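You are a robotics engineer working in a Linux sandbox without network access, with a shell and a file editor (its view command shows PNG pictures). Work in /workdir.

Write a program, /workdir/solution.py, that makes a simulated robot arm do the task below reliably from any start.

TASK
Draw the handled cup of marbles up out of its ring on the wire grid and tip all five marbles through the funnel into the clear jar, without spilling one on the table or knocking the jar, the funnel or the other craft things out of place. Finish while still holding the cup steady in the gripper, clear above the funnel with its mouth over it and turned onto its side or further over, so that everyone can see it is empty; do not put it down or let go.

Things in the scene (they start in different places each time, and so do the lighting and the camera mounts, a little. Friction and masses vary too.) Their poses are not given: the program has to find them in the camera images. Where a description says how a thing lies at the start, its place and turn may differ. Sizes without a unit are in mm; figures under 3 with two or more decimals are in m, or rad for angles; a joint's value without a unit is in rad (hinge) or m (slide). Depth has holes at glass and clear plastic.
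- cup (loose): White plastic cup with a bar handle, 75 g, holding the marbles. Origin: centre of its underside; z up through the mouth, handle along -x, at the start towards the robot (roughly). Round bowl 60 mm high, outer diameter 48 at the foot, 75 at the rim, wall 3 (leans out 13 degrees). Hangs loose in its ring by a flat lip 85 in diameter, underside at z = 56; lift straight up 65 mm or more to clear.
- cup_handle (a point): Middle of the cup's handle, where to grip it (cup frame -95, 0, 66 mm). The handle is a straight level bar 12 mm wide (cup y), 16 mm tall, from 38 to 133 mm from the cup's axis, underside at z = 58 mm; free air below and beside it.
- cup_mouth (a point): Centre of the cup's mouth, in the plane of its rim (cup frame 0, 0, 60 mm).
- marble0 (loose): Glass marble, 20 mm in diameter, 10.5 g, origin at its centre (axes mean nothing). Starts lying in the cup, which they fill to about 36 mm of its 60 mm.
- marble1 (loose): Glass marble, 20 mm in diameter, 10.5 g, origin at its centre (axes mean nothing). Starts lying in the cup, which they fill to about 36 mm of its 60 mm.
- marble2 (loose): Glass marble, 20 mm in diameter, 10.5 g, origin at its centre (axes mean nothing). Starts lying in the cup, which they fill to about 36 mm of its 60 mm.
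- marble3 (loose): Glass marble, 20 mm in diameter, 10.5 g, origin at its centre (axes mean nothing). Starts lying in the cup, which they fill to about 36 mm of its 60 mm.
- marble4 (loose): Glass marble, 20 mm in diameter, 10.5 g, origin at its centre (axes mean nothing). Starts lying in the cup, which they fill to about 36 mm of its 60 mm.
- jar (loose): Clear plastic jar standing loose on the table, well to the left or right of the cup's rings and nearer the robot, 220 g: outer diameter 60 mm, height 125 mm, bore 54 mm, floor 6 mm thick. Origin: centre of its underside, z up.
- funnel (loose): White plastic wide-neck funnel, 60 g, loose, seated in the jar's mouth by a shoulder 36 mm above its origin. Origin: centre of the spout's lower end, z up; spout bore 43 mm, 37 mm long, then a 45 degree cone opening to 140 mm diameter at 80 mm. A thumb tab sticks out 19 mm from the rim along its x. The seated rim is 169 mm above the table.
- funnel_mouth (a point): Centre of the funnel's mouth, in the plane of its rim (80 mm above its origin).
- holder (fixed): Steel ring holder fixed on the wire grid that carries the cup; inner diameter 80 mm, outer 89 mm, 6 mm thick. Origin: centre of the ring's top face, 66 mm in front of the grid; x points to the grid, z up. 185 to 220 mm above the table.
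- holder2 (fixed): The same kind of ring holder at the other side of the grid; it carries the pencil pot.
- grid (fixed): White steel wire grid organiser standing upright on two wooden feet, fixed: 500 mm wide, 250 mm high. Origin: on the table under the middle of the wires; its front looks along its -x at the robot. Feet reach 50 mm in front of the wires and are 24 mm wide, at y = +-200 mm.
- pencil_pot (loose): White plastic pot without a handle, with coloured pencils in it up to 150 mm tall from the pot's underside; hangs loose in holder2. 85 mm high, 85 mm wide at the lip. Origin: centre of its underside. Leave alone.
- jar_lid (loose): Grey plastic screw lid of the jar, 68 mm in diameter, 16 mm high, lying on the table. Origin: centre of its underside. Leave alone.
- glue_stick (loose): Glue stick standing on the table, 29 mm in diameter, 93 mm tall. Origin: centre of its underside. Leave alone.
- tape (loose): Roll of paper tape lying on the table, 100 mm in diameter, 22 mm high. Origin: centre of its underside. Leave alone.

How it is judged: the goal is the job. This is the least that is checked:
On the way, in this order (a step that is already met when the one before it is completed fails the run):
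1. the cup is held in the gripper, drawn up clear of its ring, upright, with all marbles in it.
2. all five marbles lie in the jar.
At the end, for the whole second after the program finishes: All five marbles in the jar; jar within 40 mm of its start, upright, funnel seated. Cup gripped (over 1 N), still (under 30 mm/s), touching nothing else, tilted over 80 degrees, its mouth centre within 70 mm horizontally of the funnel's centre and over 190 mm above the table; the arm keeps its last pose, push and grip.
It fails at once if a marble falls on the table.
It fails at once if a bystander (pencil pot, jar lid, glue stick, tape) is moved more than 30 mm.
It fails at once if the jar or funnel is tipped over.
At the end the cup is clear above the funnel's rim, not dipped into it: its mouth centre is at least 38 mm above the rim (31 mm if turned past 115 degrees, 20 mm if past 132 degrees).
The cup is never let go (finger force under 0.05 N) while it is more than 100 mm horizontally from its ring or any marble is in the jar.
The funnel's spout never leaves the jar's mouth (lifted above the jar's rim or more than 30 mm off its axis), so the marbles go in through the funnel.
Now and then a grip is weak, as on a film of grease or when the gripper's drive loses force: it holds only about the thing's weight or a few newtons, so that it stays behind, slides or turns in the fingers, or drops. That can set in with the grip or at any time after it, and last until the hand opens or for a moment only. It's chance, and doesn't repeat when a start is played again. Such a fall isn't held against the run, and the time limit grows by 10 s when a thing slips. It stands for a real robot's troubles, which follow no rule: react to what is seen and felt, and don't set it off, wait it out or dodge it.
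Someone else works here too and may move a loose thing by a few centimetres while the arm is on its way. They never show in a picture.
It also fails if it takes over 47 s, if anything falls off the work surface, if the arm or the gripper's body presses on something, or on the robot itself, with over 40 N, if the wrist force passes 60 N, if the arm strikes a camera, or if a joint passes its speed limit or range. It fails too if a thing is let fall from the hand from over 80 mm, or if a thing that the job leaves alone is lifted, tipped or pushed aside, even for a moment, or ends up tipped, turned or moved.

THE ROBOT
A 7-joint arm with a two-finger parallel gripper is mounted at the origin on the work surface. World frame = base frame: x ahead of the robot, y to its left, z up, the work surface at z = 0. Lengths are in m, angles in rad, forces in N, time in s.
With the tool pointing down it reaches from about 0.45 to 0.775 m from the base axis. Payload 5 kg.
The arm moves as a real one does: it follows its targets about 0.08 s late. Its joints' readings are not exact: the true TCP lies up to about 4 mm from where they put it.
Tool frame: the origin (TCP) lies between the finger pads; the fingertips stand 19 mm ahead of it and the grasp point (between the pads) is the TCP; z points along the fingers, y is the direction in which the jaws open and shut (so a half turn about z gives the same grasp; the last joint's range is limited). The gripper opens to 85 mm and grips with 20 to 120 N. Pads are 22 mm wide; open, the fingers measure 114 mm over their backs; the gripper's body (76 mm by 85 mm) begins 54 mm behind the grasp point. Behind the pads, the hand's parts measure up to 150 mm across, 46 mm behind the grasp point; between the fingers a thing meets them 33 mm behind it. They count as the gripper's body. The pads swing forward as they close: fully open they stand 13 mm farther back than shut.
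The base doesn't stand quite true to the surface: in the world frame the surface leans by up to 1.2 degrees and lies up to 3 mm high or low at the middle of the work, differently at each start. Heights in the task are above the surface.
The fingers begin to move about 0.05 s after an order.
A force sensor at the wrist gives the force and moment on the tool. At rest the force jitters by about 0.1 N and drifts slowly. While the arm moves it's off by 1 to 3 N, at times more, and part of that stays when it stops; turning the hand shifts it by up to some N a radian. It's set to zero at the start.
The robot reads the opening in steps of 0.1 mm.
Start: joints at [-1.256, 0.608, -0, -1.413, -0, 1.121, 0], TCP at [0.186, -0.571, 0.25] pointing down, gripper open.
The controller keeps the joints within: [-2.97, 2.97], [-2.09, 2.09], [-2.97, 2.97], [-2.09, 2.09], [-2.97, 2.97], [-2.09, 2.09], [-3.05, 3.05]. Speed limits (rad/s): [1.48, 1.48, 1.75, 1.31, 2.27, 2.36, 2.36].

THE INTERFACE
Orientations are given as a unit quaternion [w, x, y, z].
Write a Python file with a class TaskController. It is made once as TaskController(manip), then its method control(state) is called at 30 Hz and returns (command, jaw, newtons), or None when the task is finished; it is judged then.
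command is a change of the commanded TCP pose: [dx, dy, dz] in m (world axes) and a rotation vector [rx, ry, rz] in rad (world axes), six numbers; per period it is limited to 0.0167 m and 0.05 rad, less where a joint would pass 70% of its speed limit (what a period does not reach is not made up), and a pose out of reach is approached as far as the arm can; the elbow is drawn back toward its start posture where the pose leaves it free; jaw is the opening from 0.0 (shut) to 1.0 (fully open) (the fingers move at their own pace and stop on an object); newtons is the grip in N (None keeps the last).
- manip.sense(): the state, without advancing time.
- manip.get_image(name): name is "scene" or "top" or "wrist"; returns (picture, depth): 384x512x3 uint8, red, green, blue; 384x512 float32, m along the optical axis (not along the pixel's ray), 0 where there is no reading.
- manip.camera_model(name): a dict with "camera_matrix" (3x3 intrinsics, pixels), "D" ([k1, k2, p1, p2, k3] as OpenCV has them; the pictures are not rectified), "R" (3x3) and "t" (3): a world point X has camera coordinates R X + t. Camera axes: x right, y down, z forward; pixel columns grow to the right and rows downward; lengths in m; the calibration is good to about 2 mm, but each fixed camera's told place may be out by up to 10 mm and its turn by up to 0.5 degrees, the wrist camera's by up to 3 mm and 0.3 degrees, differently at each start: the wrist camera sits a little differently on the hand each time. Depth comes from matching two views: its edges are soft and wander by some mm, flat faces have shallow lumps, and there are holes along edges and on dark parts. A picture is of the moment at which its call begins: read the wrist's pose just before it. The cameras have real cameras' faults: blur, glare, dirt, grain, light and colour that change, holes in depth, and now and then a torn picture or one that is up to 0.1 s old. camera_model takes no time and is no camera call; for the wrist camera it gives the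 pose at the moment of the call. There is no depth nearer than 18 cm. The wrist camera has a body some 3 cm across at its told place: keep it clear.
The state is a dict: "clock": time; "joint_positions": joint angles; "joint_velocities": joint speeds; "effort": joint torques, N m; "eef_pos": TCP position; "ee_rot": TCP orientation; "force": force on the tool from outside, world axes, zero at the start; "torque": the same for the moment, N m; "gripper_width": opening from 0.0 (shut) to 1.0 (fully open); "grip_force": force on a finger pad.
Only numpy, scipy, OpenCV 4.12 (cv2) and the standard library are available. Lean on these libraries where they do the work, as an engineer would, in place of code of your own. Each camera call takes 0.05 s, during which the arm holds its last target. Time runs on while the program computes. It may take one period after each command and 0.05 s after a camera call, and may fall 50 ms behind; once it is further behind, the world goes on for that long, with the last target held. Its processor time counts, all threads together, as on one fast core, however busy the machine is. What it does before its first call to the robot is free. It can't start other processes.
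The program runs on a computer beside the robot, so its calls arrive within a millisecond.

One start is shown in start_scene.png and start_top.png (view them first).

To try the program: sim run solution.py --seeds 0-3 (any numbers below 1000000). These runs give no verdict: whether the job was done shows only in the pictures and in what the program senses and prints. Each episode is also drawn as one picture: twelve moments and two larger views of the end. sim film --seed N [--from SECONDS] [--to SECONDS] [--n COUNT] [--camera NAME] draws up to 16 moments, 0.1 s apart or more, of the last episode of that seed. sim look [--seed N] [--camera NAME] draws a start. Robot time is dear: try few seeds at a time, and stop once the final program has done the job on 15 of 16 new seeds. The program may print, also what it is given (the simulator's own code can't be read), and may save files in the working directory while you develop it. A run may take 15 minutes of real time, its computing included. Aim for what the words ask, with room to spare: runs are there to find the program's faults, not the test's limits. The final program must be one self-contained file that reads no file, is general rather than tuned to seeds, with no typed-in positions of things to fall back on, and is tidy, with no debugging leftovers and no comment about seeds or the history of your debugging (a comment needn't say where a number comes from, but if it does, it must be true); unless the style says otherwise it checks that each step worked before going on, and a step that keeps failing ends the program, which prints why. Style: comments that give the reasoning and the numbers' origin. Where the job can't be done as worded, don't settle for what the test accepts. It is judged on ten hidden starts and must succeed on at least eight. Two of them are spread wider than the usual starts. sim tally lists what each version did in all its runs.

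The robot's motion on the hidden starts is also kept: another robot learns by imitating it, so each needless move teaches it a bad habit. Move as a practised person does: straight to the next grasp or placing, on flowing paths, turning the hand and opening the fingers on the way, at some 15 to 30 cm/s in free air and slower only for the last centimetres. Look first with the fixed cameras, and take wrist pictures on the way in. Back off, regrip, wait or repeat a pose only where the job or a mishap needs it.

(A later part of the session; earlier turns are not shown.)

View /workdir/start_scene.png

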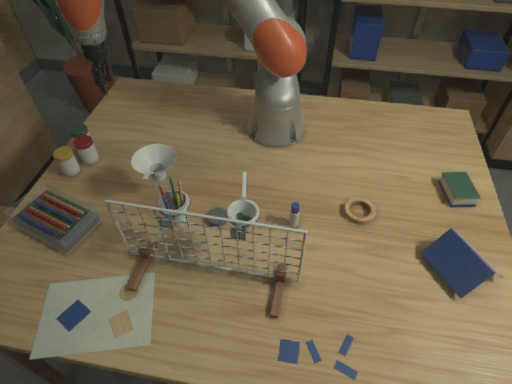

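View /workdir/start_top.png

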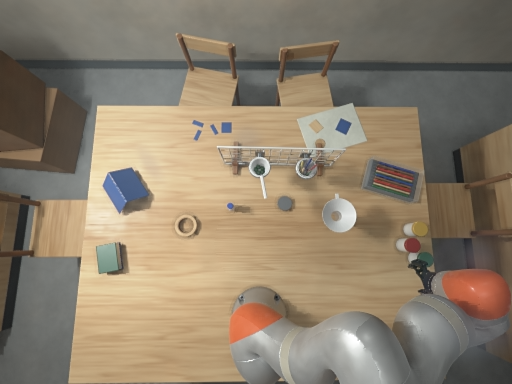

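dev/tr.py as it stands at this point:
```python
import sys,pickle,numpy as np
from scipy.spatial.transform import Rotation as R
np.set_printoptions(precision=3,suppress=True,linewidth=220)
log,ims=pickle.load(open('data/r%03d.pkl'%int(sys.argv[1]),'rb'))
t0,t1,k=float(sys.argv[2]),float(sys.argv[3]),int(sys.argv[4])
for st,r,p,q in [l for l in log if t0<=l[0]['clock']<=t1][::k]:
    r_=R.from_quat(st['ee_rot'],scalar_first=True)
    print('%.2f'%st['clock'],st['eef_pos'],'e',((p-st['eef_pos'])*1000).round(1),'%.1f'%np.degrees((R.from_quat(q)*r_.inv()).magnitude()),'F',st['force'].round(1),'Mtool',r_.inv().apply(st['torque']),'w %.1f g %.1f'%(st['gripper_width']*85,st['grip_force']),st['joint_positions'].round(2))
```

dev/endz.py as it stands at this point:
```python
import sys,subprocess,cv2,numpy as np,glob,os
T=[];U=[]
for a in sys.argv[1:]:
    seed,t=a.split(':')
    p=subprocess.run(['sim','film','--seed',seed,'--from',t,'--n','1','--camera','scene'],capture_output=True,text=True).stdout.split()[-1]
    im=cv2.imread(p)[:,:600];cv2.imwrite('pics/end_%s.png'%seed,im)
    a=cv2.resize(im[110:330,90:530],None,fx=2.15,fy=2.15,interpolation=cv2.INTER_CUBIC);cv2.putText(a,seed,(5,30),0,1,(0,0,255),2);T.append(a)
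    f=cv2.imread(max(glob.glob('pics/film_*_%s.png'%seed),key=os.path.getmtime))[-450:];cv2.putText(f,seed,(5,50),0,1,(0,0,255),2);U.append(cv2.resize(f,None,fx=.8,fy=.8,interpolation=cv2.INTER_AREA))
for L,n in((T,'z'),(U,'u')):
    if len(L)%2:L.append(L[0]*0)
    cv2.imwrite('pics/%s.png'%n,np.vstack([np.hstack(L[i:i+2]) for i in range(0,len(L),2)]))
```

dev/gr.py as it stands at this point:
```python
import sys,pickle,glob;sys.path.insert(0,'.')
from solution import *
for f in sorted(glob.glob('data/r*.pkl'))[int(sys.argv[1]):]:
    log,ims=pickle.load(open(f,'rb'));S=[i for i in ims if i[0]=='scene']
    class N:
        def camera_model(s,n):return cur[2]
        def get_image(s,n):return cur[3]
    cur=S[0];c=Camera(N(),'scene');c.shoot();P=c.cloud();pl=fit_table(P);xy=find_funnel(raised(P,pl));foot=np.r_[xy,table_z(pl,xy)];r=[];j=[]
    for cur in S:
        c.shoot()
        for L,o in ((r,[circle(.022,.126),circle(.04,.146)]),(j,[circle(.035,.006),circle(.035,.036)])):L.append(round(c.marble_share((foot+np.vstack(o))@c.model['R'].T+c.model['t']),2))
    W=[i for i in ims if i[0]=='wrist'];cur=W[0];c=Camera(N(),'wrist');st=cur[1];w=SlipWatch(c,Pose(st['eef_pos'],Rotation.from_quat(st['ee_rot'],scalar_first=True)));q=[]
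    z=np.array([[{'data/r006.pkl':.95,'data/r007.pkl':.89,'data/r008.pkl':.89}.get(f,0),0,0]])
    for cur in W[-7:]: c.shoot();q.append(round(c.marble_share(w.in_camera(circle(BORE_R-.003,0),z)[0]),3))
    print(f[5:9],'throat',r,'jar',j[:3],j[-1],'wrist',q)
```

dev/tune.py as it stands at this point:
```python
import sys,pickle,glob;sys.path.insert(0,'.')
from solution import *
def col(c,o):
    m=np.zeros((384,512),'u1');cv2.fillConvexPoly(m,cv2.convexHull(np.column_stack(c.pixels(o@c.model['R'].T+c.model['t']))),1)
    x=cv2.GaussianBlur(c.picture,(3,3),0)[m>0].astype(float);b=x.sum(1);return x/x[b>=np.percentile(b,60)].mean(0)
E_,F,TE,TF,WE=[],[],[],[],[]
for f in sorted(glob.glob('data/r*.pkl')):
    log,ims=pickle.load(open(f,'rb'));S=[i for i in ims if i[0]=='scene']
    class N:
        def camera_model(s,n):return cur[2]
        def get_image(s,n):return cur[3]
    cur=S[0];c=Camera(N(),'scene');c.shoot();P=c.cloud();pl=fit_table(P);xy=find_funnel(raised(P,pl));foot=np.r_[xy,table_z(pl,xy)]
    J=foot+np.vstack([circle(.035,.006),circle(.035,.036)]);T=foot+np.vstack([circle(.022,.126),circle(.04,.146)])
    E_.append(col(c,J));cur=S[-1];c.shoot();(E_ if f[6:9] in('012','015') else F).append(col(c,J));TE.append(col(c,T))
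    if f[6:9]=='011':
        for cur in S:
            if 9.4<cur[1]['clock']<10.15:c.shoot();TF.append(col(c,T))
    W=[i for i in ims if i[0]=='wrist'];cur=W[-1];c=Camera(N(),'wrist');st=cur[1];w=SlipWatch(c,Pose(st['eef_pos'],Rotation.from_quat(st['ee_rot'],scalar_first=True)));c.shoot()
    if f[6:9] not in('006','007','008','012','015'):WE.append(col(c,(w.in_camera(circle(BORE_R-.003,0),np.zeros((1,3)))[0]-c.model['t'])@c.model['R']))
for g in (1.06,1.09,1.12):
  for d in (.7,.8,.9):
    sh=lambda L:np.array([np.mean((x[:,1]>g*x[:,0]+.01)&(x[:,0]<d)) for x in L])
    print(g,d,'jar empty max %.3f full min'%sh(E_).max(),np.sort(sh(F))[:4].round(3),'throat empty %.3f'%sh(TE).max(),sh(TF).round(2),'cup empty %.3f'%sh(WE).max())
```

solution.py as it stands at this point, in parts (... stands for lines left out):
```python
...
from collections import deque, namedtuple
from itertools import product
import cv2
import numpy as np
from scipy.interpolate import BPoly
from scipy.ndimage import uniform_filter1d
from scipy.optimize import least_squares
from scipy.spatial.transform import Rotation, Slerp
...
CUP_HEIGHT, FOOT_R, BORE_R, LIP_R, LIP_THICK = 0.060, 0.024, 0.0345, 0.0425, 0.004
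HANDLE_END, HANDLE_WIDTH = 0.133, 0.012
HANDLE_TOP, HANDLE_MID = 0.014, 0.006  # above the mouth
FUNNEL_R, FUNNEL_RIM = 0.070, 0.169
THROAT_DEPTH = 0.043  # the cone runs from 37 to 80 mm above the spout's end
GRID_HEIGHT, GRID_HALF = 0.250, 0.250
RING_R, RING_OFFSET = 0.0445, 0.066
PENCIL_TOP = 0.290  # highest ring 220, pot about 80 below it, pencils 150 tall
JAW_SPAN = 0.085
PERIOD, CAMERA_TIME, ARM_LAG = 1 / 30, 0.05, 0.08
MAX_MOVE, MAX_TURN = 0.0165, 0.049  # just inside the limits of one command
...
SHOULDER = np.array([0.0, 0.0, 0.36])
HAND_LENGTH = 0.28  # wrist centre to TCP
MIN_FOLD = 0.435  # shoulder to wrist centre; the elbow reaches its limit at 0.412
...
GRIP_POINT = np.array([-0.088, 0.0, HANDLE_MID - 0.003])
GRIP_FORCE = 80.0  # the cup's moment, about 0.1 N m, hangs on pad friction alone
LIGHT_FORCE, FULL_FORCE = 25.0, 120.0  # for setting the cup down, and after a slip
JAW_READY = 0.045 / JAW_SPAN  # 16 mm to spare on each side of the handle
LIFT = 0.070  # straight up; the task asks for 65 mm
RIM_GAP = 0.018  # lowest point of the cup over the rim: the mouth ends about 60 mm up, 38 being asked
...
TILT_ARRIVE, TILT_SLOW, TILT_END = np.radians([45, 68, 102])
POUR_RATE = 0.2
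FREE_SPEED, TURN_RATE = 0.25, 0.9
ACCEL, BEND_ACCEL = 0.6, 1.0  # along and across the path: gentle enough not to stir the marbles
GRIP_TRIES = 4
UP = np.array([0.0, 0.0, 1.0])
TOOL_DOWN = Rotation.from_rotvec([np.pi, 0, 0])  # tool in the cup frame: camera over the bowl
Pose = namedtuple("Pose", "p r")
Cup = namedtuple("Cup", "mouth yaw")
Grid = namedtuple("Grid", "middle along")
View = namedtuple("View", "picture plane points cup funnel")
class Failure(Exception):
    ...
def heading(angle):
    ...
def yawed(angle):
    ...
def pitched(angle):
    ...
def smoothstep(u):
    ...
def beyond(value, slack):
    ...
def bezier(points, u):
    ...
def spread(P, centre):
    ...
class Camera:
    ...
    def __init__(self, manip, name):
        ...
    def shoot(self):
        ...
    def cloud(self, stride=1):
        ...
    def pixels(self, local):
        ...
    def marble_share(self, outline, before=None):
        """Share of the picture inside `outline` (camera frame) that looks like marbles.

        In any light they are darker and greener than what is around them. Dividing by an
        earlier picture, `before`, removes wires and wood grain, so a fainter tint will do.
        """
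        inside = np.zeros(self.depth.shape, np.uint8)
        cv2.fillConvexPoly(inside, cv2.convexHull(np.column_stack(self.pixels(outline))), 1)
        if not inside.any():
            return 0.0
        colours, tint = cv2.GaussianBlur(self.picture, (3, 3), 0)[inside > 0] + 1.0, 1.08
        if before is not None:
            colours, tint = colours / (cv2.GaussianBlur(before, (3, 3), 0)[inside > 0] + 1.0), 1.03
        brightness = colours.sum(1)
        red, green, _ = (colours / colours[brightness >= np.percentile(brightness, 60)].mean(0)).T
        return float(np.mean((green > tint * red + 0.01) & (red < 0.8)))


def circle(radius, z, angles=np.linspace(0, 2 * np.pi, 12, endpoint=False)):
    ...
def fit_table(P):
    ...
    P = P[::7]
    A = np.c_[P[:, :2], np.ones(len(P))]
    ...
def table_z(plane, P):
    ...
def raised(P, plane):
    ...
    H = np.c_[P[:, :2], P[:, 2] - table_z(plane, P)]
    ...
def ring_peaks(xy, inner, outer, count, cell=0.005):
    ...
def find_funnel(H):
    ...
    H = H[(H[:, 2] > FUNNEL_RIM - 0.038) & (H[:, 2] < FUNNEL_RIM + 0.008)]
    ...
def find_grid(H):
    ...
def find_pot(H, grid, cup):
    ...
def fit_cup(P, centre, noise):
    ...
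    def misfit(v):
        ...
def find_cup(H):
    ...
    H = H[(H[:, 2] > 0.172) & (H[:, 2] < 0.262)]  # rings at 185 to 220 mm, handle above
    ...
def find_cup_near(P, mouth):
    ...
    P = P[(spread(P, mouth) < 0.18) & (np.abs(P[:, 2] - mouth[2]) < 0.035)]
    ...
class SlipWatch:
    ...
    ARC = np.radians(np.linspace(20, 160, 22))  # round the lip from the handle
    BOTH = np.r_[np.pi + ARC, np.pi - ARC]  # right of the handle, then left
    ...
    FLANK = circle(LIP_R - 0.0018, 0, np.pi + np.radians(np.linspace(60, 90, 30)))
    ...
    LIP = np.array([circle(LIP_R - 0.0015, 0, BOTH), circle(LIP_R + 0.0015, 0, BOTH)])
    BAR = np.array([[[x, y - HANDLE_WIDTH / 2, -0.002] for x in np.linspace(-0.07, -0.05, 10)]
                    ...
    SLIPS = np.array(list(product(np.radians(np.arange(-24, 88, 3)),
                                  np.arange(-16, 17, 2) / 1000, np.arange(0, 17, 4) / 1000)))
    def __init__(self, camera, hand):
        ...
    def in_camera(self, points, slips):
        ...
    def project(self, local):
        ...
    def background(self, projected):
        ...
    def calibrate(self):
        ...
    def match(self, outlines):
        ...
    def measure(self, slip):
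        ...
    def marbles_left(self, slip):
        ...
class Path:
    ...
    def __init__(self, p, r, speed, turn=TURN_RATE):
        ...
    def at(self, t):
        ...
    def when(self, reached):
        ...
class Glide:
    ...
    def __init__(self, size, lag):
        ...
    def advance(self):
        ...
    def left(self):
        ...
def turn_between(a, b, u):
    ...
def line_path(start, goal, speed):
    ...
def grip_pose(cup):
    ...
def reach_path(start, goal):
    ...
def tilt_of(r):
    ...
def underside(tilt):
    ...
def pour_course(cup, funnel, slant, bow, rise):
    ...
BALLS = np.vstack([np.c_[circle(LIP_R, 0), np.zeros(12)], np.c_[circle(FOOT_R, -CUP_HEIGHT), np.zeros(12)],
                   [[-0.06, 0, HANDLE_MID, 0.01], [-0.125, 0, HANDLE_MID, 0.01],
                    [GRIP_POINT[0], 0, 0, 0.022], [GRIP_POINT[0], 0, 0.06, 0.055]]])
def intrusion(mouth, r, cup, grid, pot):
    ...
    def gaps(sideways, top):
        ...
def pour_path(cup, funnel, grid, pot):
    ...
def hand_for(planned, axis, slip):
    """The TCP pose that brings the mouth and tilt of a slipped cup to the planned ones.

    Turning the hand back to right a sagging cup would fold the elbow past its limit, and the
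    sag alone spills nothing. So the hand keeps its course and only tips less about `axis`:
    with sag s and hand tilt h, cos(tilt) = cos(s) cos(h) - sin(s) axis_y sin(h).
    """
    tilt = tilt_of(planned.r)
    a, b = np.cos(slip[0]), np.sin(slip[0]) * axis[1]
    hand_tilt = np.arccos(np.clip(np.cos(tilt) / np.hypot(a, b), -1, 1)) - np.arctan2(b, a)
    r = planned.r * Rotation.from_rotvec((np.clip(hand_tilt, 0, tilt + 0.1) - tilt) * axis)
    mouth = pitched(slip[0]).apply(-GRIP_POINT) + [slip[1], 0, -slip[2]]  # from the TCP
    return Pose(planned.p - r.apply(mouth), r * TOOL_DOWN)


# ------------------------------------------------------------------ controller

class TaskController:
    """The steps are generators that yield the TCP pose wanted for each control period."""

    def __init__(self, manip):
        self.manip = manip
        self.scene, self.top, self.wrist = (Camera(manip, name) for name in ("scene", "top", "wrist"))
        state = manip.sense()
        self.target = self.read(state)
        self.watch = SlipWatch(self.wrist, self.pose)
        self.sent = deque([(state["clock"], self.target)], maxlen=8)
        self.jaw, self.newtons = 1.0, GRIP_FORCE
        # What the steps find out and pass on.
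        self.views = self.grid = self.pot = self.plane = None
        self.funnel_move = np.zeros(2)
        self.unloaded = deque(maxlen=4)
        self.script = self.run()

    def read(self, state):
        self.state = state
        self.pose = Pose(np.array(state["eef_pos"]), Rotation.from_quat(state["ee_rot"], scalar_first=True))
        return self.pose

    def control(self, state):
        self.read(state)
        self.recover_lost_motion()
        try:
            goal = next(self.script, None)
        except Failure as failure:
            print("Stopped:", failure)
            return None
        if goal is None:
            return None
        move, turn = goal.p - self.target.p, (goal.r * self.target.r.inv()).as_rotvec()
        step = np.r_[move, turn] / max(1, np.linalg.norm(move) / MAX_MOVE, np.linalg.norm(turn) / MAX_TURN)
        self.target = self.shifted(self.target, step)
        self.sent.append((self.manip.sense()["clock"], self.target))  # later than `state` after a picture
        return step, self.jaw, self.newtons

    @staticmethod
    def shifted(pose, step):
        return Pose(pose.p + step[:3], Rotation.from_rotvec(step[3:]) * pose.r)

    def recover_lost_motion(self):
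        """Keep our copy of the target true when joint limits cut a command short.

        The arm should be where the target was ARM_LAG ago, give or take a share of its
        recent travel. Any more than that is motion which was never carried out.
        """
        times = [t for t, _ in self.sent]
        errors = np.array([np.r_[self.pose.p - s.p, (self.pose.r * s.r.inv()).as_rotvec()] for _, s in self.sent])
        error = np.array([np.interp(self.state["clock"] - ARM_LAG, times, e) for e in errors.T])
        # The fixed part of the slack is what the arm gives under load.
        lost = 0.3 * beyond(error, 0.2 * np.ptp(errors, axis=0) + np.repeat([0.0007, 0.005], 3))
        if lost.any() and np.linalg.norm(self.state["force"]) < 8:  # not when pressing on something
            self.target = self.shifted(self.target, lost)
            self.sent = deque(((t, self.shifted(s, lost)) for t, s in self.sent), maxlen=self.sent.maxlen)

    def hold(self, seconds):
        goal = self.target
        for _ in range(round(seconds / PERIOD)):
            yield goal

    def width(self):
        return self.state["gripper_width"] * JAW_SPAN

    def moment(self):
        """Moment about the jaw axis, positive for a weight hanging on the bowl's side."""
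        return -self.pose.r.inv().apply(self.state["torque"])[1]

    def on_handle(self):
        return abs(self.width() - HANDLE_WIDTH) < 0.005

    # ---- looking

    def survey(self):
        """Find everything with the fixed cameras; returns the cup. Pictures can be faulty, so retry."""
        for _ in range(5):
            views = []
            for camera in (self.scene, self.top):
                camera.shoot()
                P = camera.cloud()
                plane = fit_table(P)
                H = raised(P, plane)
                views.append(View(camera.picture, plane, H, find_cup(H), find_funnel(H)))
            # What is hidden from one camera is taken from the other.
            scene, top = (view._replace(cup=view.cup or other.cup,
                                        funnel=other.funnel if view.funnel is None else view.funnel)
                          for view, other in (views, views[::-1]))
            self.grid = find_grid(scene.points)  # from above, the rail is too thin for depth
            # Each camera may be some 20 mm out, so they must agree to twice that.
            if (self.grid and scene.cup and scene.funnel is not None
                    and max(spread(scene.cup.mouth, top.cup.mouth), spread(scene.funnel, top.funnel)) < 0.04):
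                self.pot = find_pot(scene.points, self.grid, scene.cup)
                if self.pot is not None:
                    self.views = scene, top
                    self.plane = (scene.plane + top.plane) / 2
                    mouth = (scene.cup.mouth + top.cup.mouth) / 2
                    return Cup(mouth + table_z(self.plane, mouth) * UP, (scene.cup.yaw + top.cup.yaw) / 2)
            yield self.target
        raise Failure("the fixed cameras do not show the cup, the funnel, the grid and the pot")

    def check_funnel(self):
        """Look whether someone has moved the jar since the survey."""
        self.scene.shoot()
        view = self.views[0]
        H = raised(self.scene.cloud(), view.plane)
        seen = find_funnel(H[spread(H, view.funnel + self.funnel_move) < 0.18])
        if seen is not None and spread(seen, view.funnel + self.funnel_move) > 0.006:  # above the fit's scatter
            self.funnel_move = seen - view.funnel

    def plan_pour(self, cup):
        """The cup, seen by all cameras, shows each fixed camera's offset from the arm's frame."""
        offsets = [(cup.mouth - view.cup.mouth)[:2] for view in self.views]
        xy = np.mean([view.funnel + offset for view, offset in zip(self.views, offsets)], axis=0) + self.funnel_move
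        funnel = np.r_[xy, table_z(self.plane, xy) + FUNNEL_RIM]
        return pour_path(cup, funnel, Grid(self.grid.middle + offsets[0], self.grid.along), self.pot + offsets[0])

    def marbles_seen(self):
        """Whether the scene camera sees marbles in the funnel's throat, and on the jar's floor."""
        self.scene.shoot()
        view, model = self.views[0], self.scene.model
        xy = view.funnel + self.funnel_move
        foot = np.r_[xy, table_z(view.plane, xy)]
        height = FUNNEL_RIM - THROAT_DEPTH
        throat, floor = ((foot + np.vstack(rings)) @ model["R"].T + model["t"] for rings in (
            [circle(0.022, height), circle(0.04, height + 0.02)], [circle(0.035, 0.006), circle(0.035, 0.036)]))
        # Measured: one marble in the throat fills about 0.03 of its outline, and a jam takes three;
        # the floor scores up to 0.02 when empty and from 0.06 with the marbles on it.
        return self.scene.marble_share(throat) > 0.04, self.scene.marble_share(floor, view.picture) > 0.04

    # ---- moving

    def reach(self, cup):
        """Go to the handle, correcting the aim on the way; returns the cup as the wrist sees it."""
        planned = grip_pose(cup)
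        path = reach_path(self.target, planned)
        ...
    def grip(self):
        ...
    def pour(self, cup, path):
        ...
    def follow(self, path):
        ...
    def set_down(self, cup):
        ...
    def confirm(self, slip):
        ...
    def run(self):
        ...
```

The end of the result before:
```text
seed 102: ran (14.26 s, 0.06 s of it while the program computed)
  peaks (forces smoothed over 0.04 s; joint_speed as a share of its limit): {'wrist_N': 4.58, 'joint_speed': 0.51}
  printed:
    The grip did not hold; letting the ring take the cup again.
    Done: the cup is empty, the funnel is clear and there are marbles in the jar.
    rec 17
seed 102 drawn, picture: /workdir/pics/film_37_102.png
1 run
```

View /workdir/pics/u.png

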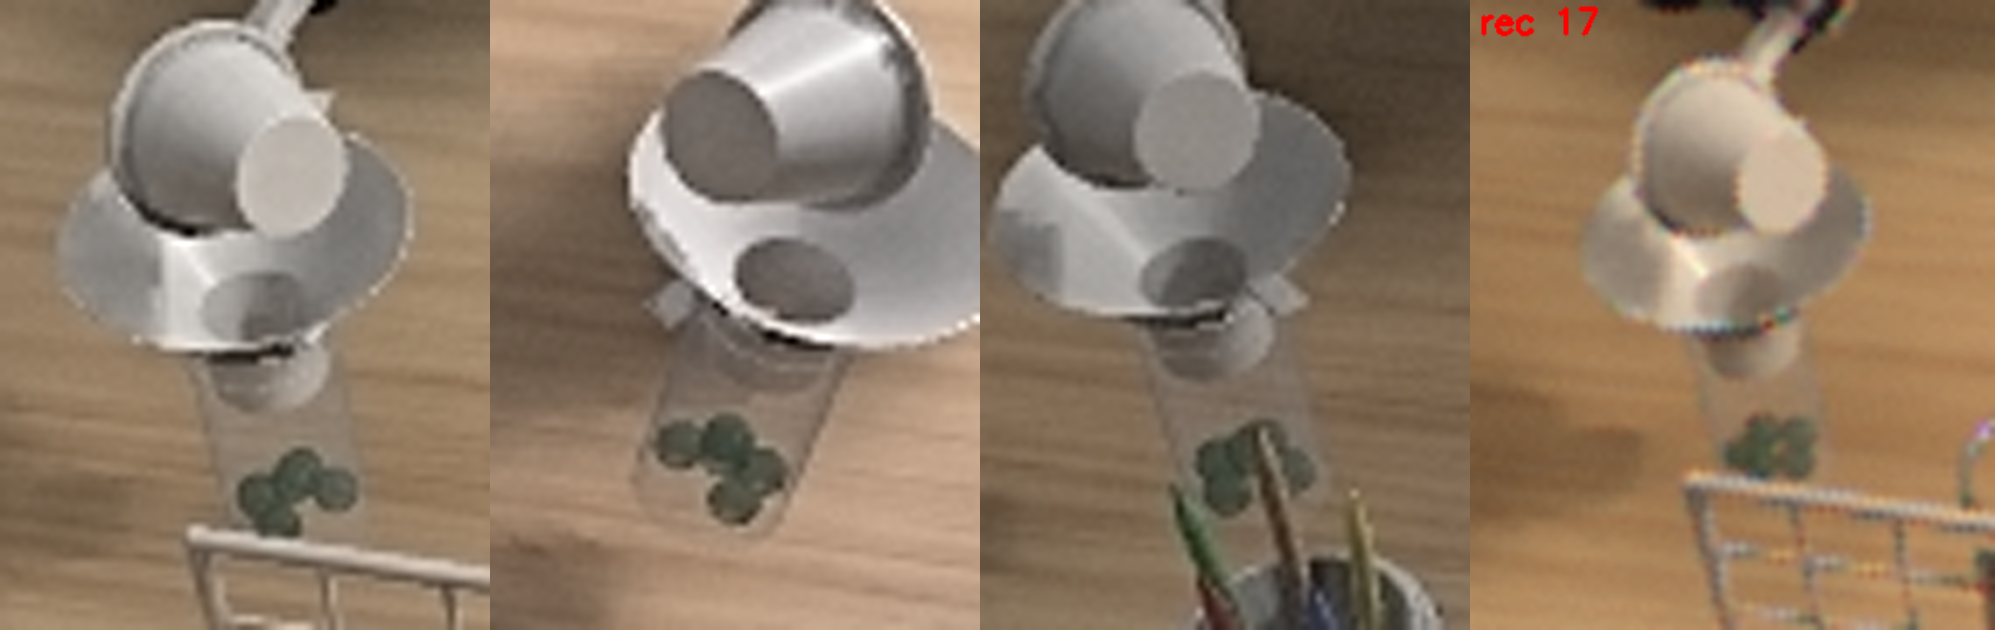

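```bash
cd /workdir; cat > dev/t3.py <<'E'
import sys,pickle,glob;sys.path.insert(0,'.')
from solution import *
E_,F,TE,TF,WE,WF=[],[],[],[],[],[]
for f in sorted(glob.glob('data/r*.pkl')):
    log,ims=pickle.load(open(f,'rb'));S=[i for i in ims if i[0]=='scene']
    class N:
        def camera_model(s,n):return cur[2]
        def get_image(s,n):return cur[3]
    cur=S[0];c=Camera(N(),'scene');c.shoot();P=c.cloud();pl=fit_table(P);xy=find_funnel(raised(P,pl));foot=np.r_[xy,table_z(pl,xy)];ref=c.picture
    J,T=((foot+np.vstack(o))@c.model['R'].T+c.model['t'] for o in([circle(.035,.006),circle(.035,.036)],[circle(.022,.126),circle(.04,.146)]))
    for cur in S[1:3] if len(S)>3 else []:c.shoot();E_.append(c.marble_share(J,ref));TE.append(c.marble_share(T))
    cur=S[-1];c.shoot();(E_ if f[6:9] in('012','015') else F).append(c.marble_share(J,ref));TE.append(c.marble_share(T))
    if f[6:9]=='011':
        for cur in S:
            if 9.4<cur[1]['clock']<10.45:c.shoot();TF.append(c.marble_share(T))
    W=[i for i in ims if i[0]=='wrist'];cur=W[-1];c=Camera(N(),'wrist');st=cur[1];w=SlipWatch(c,Pose(st['eef_pos'],Rotation.from_quat(st['ee_rot'],scalar_first=True)));c.shoot()
    if f[6:9] not in('006','007','008','012','015','016'):
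        o=w.in_camera(circle(BORE_R-.003,0),np.zeros((1,3)))[0];WE.append(c.marble_share(o));cur=W[-8];c.shoot();WF.append(c.marble_share(o))
r=lambda L:np.round(L,3)
print('jar empty',r(sorted(E_)[-3:]),'full',r(sorted(F)[:4]),'\nthroat empty',r(sorted(TE)[-4:]),'rec17',r(TE[-1]),'passing',r(TF),'\ncup empty',r(max(WE)),'full',r(min(WF)))
E
python dev/t3.py; python - <<'E'
s=open('solution.py').read()
a='''        return float(np.mean((green > tint * red + 0.01) & (red < 0.8)))
'''
b='''        marble = np.zeros_like(inside)
        marble[inside > 0] = (green > tint * red + 0.01) & (red < 0.8)
        # Colour fringes along edges are thin lines; a marble is some 6 pixels wide even from afar.
        marble = cv2.morphologyEx(marble, cv2.MORPH_OPEN, cv2.getStructuringElement(cv2.MORPH_CROSS, (3, 3)))
        return marble.sum() / inside.sum()
'''
assert a in s
open('solution.py','w').write(s.replace(a,b))
E
python dev/t3.py; python dev/tr.py 17 4.4 4.9 1 | cut -c1-125
```

```text
jar empty [0.    0.015 0.019] full [0.064 0.092 0.102 0.15 ] 
throat empty [0.003 0.005 0.005 0.022] rec17 0.022 passing [0.086 0.009 0.039 0.032 0.032 0.004 0.03 ] 
cup empty 0.001 full 0.249
jar empty [0. 0. 0.] full [0.027 0.044 0.074 0.133] 
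throat empty [0. 0. 0. 0.] rec17 0.0 passing [0.08  0.    0.037 0.024 0.026 0.    0.022] 
cup empty 0.001 full 0.246
4.41 [ 0.481 -0.104  0.215] e [ 0.  -0.   1.7] 0.0 F [ 0.  -0.1  0.5] Mtool [ 0.063 -0.011 -0.02 ] w 10.9 g 78.2 [-0.38  0.44
4.44 [ 0.481 -0.104  0.215] e [ 0.  -0.   2.8] 0.0 F [ 0.2  0.  -1.2] Mtool [ 0.04  -0.043 -0.006] w 10.9 g 78.0 [-0.38  0.44
4.47 [ 0.481 -0.104  0.216] e [ 0.1 -0.   4.5] 0.0 F [ 0.4 -0.  -1.1] Mtool [ 0.031 -0.011  0.009] w 11.2 g 58.0 [-0.38  0.44
4.51 [ 0.481 -0.104  0.217] e [ 0.1 -0.   3.6] 0.0 F [ 0.4 -0.1 -1.4] Mtool [0.015 0.017 0.002] w 11.7 g 18.2 [-0.38  0.44  0
4.54 [ 0.481 -0.104  0.218] e [ 0.1 -0.   2.3] 0.0 F [-0.1  0.1  0. ] Mtool [ 0.01   0.008 -0.014] w 11.8 g 6.2 [-0.38  0.44 
4.58 [ 0.481 -0.104  0.219] e [ 0.  -0.   1.1] 0.0 F [-0.2  0.3  1. ] Mtool [-0.016 -0.008  0.002] w 13.1 g 0.0 [-0.37  0.43 
4.61 [ 0.481 -0.104  0.22 ] e [-0.   0.   0.5] 0.0 F [0.  0.1 0.8] Mtool [-0.011  0.011 -0.008] w 17.7 g 0.0 [-0.37  0.43  0.
4.64 [ 0.481 -0.104  0.22 ] e [-0.1  0.   0.2] 0.0 F [ 0.2 -0.2  0.3] Mtool [-0.004 -0.002  0.021] w 22.7 g 0.0 [-0.37  0.43 
4.67 [ 0.481 -0.104  0.22 ] e [-0.   0.   0.1] 0.0 F [ 0.   0.2 -0. ] Mtool [-0.023 -0.01   0.004] w 27.6 g 0.0 [-0.37  0.43 
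4.71 [ 0.481 -0.104  0.22 ] e [-0.  0.  0.] 0.0 F [0.1 0.1 0.2] Mtool [-0.006  0.015  0.001] w 32.6 g 0.0 [-0.37  0.43  0.19 
4.74 [ 0.481 -0.104  0.22 ] e [-0.  0.  0.] 0.0 F [0.1 0.1 0.1] Mtool [-0.02  -0.001  0.007] w 37.6 g 0.0 [-0.37  0.43  0.19 
4.78 [ 0.481 -0.104  0.22 ] e [-0.   0.  -0.3] 0.0 F [ 0.2 -0.1 -0. ] Mtool [-0.004 -0.005  0.014] w 42.5 g 0.0 [-0.36  0.43 
4.81 [ 0.481 -0.104  0.22 ] e [-0.   0.  -1.3] 0.0 F [0.1 0.1 0.1] Mtool [-0.01   0.004 -0.   ] w 44.7 g 0.0 [-0.36  0.43  0.
4.84 [ 0.481 -0.104  0.22 ] e [-0.   0.  -2.9] 0.0 F [ 0.2 -0.1  0.6] Mtool [-0.006 -0.01  -0.007] w 44.9 g 0.0 [-0.36  0.43 
4.88 [ 0.481 -0.104  0.22 ] e [-0.   0.  -3.9] 0.0 F [0.3 0.1 1. ] Mtool [-0.008  0.009 -0.009] w 44.9 g 0.0 [-0.36  0.43  0.
```

```bash
cd /workdir; python - <<'E'
s=open('solution.py').read()
i=s.index("        # Measured: one marble in the throat");j=s.index("    # ---- moving")
s=s[:i]+'''        # Measured: a marble in the throat fills about 0.025 of its outline, and the marbles on
        # the floor at least as much of theirs; both outlines score 0 when empty.
        return self.scene.marble_share(throat) > 0.02, self.scene.marble_share(floor, view.picture) > 0.012

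'''+s[j:]
open('solution.py','w').write(s)
E
sim run solution.py --seeds 200-207 | tee data/a.txt | grep -v "printed:\|drawn"; python dev/endz.py $(awk '/: ran/{gsub(/[:(]/,"");printf "%s:%.1f ",$2,$4-0.2}' data/a.txt)
```

View /workdir/pics/z.png

View /workdir/pics/u.png

```text
seed 200: ran (14.19 s, 0.17 s of it while the program computed)
  peaks (forces smoothed over 0.04 s; joint_speed as a share of its limit): {'wrist_N': 4.77, 'joint_speed': 0.56}
    Done: the cup is empty, the funnel is clear and there are marbles in the jar.
seed 201: ran (13.47 s, 0.17 s of it while the program computed)
  peaks (forces smoothed over 0.04 s; joint_speed as a share of its limit): {'wrist_N': 6.19, 'joint_speed': 0.59}
    Done: the cup is empty, the funnel is clear and there are marbles in the jar.
seed 202: ran (12.43 s, 0.17 s of it while the program computed)
  peaks (forces smoothed over 0.04 s; joint_speed as a share of its limit): {'wrist_N': 4.7, 'joint_speed': 0.54}
    Done: the cup is empty, the funnel is clear and there are marbles in the jar.
seed 203: ran (13.74 s, 0.24 s of it while the program computed)
  peaks (forces smoothed over 0.04 s; joint_speed as a share of its limit): {'wrist_N': 5.69, 'joint_speed': 0.55}
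    Done: the cup is empty, the funnel is clear and there are marbles in the jar.
seed 204: ran (13.62 s, 0.17 s of it while the program computed)
  peaks (forces smoothed over 0.04 s; joint_speed as a share of its limit): {'wrist_N': 5.96, 'joint_speed': 0.59}
    Done: the cup is empty, the funnel is clear and there are marbles in the jar.
seed 205: ran (15.07 s, 0.14 s of it while the program computed)
  peaks (forces smoothed over 0.04 s; joint_speed as a share of its limit): {'wrist_N': 6.07, 'joint_speed': 0.58}
    Done: the cup is empty, the funnel is clear and there are marbles in the jar.
seed 206: ran (13.91 s, 0.23 s of it while the program computed)
  peaks (forces smoothed over 0.04 s; joint_speed as a share of its limit): {'wrist_N': 5.69, 'joint_speed': 0.61}
    Done: the cup is empty, the funnel is clear and there are marbles in the jar.
seed 207: ran (14.63 s, 0.32 s of it while the program computed)
  peaks (forces smoothed over 0.04 s; joint_speed as a share of its limit): {'wrist_N': 5.11, 'joint_speed': 0.6}
    The grip did not hold; letting the ring take the cup again.
    Done: the cup is empty, the funnel is clear and there are marbles in the jar.
8 run
```

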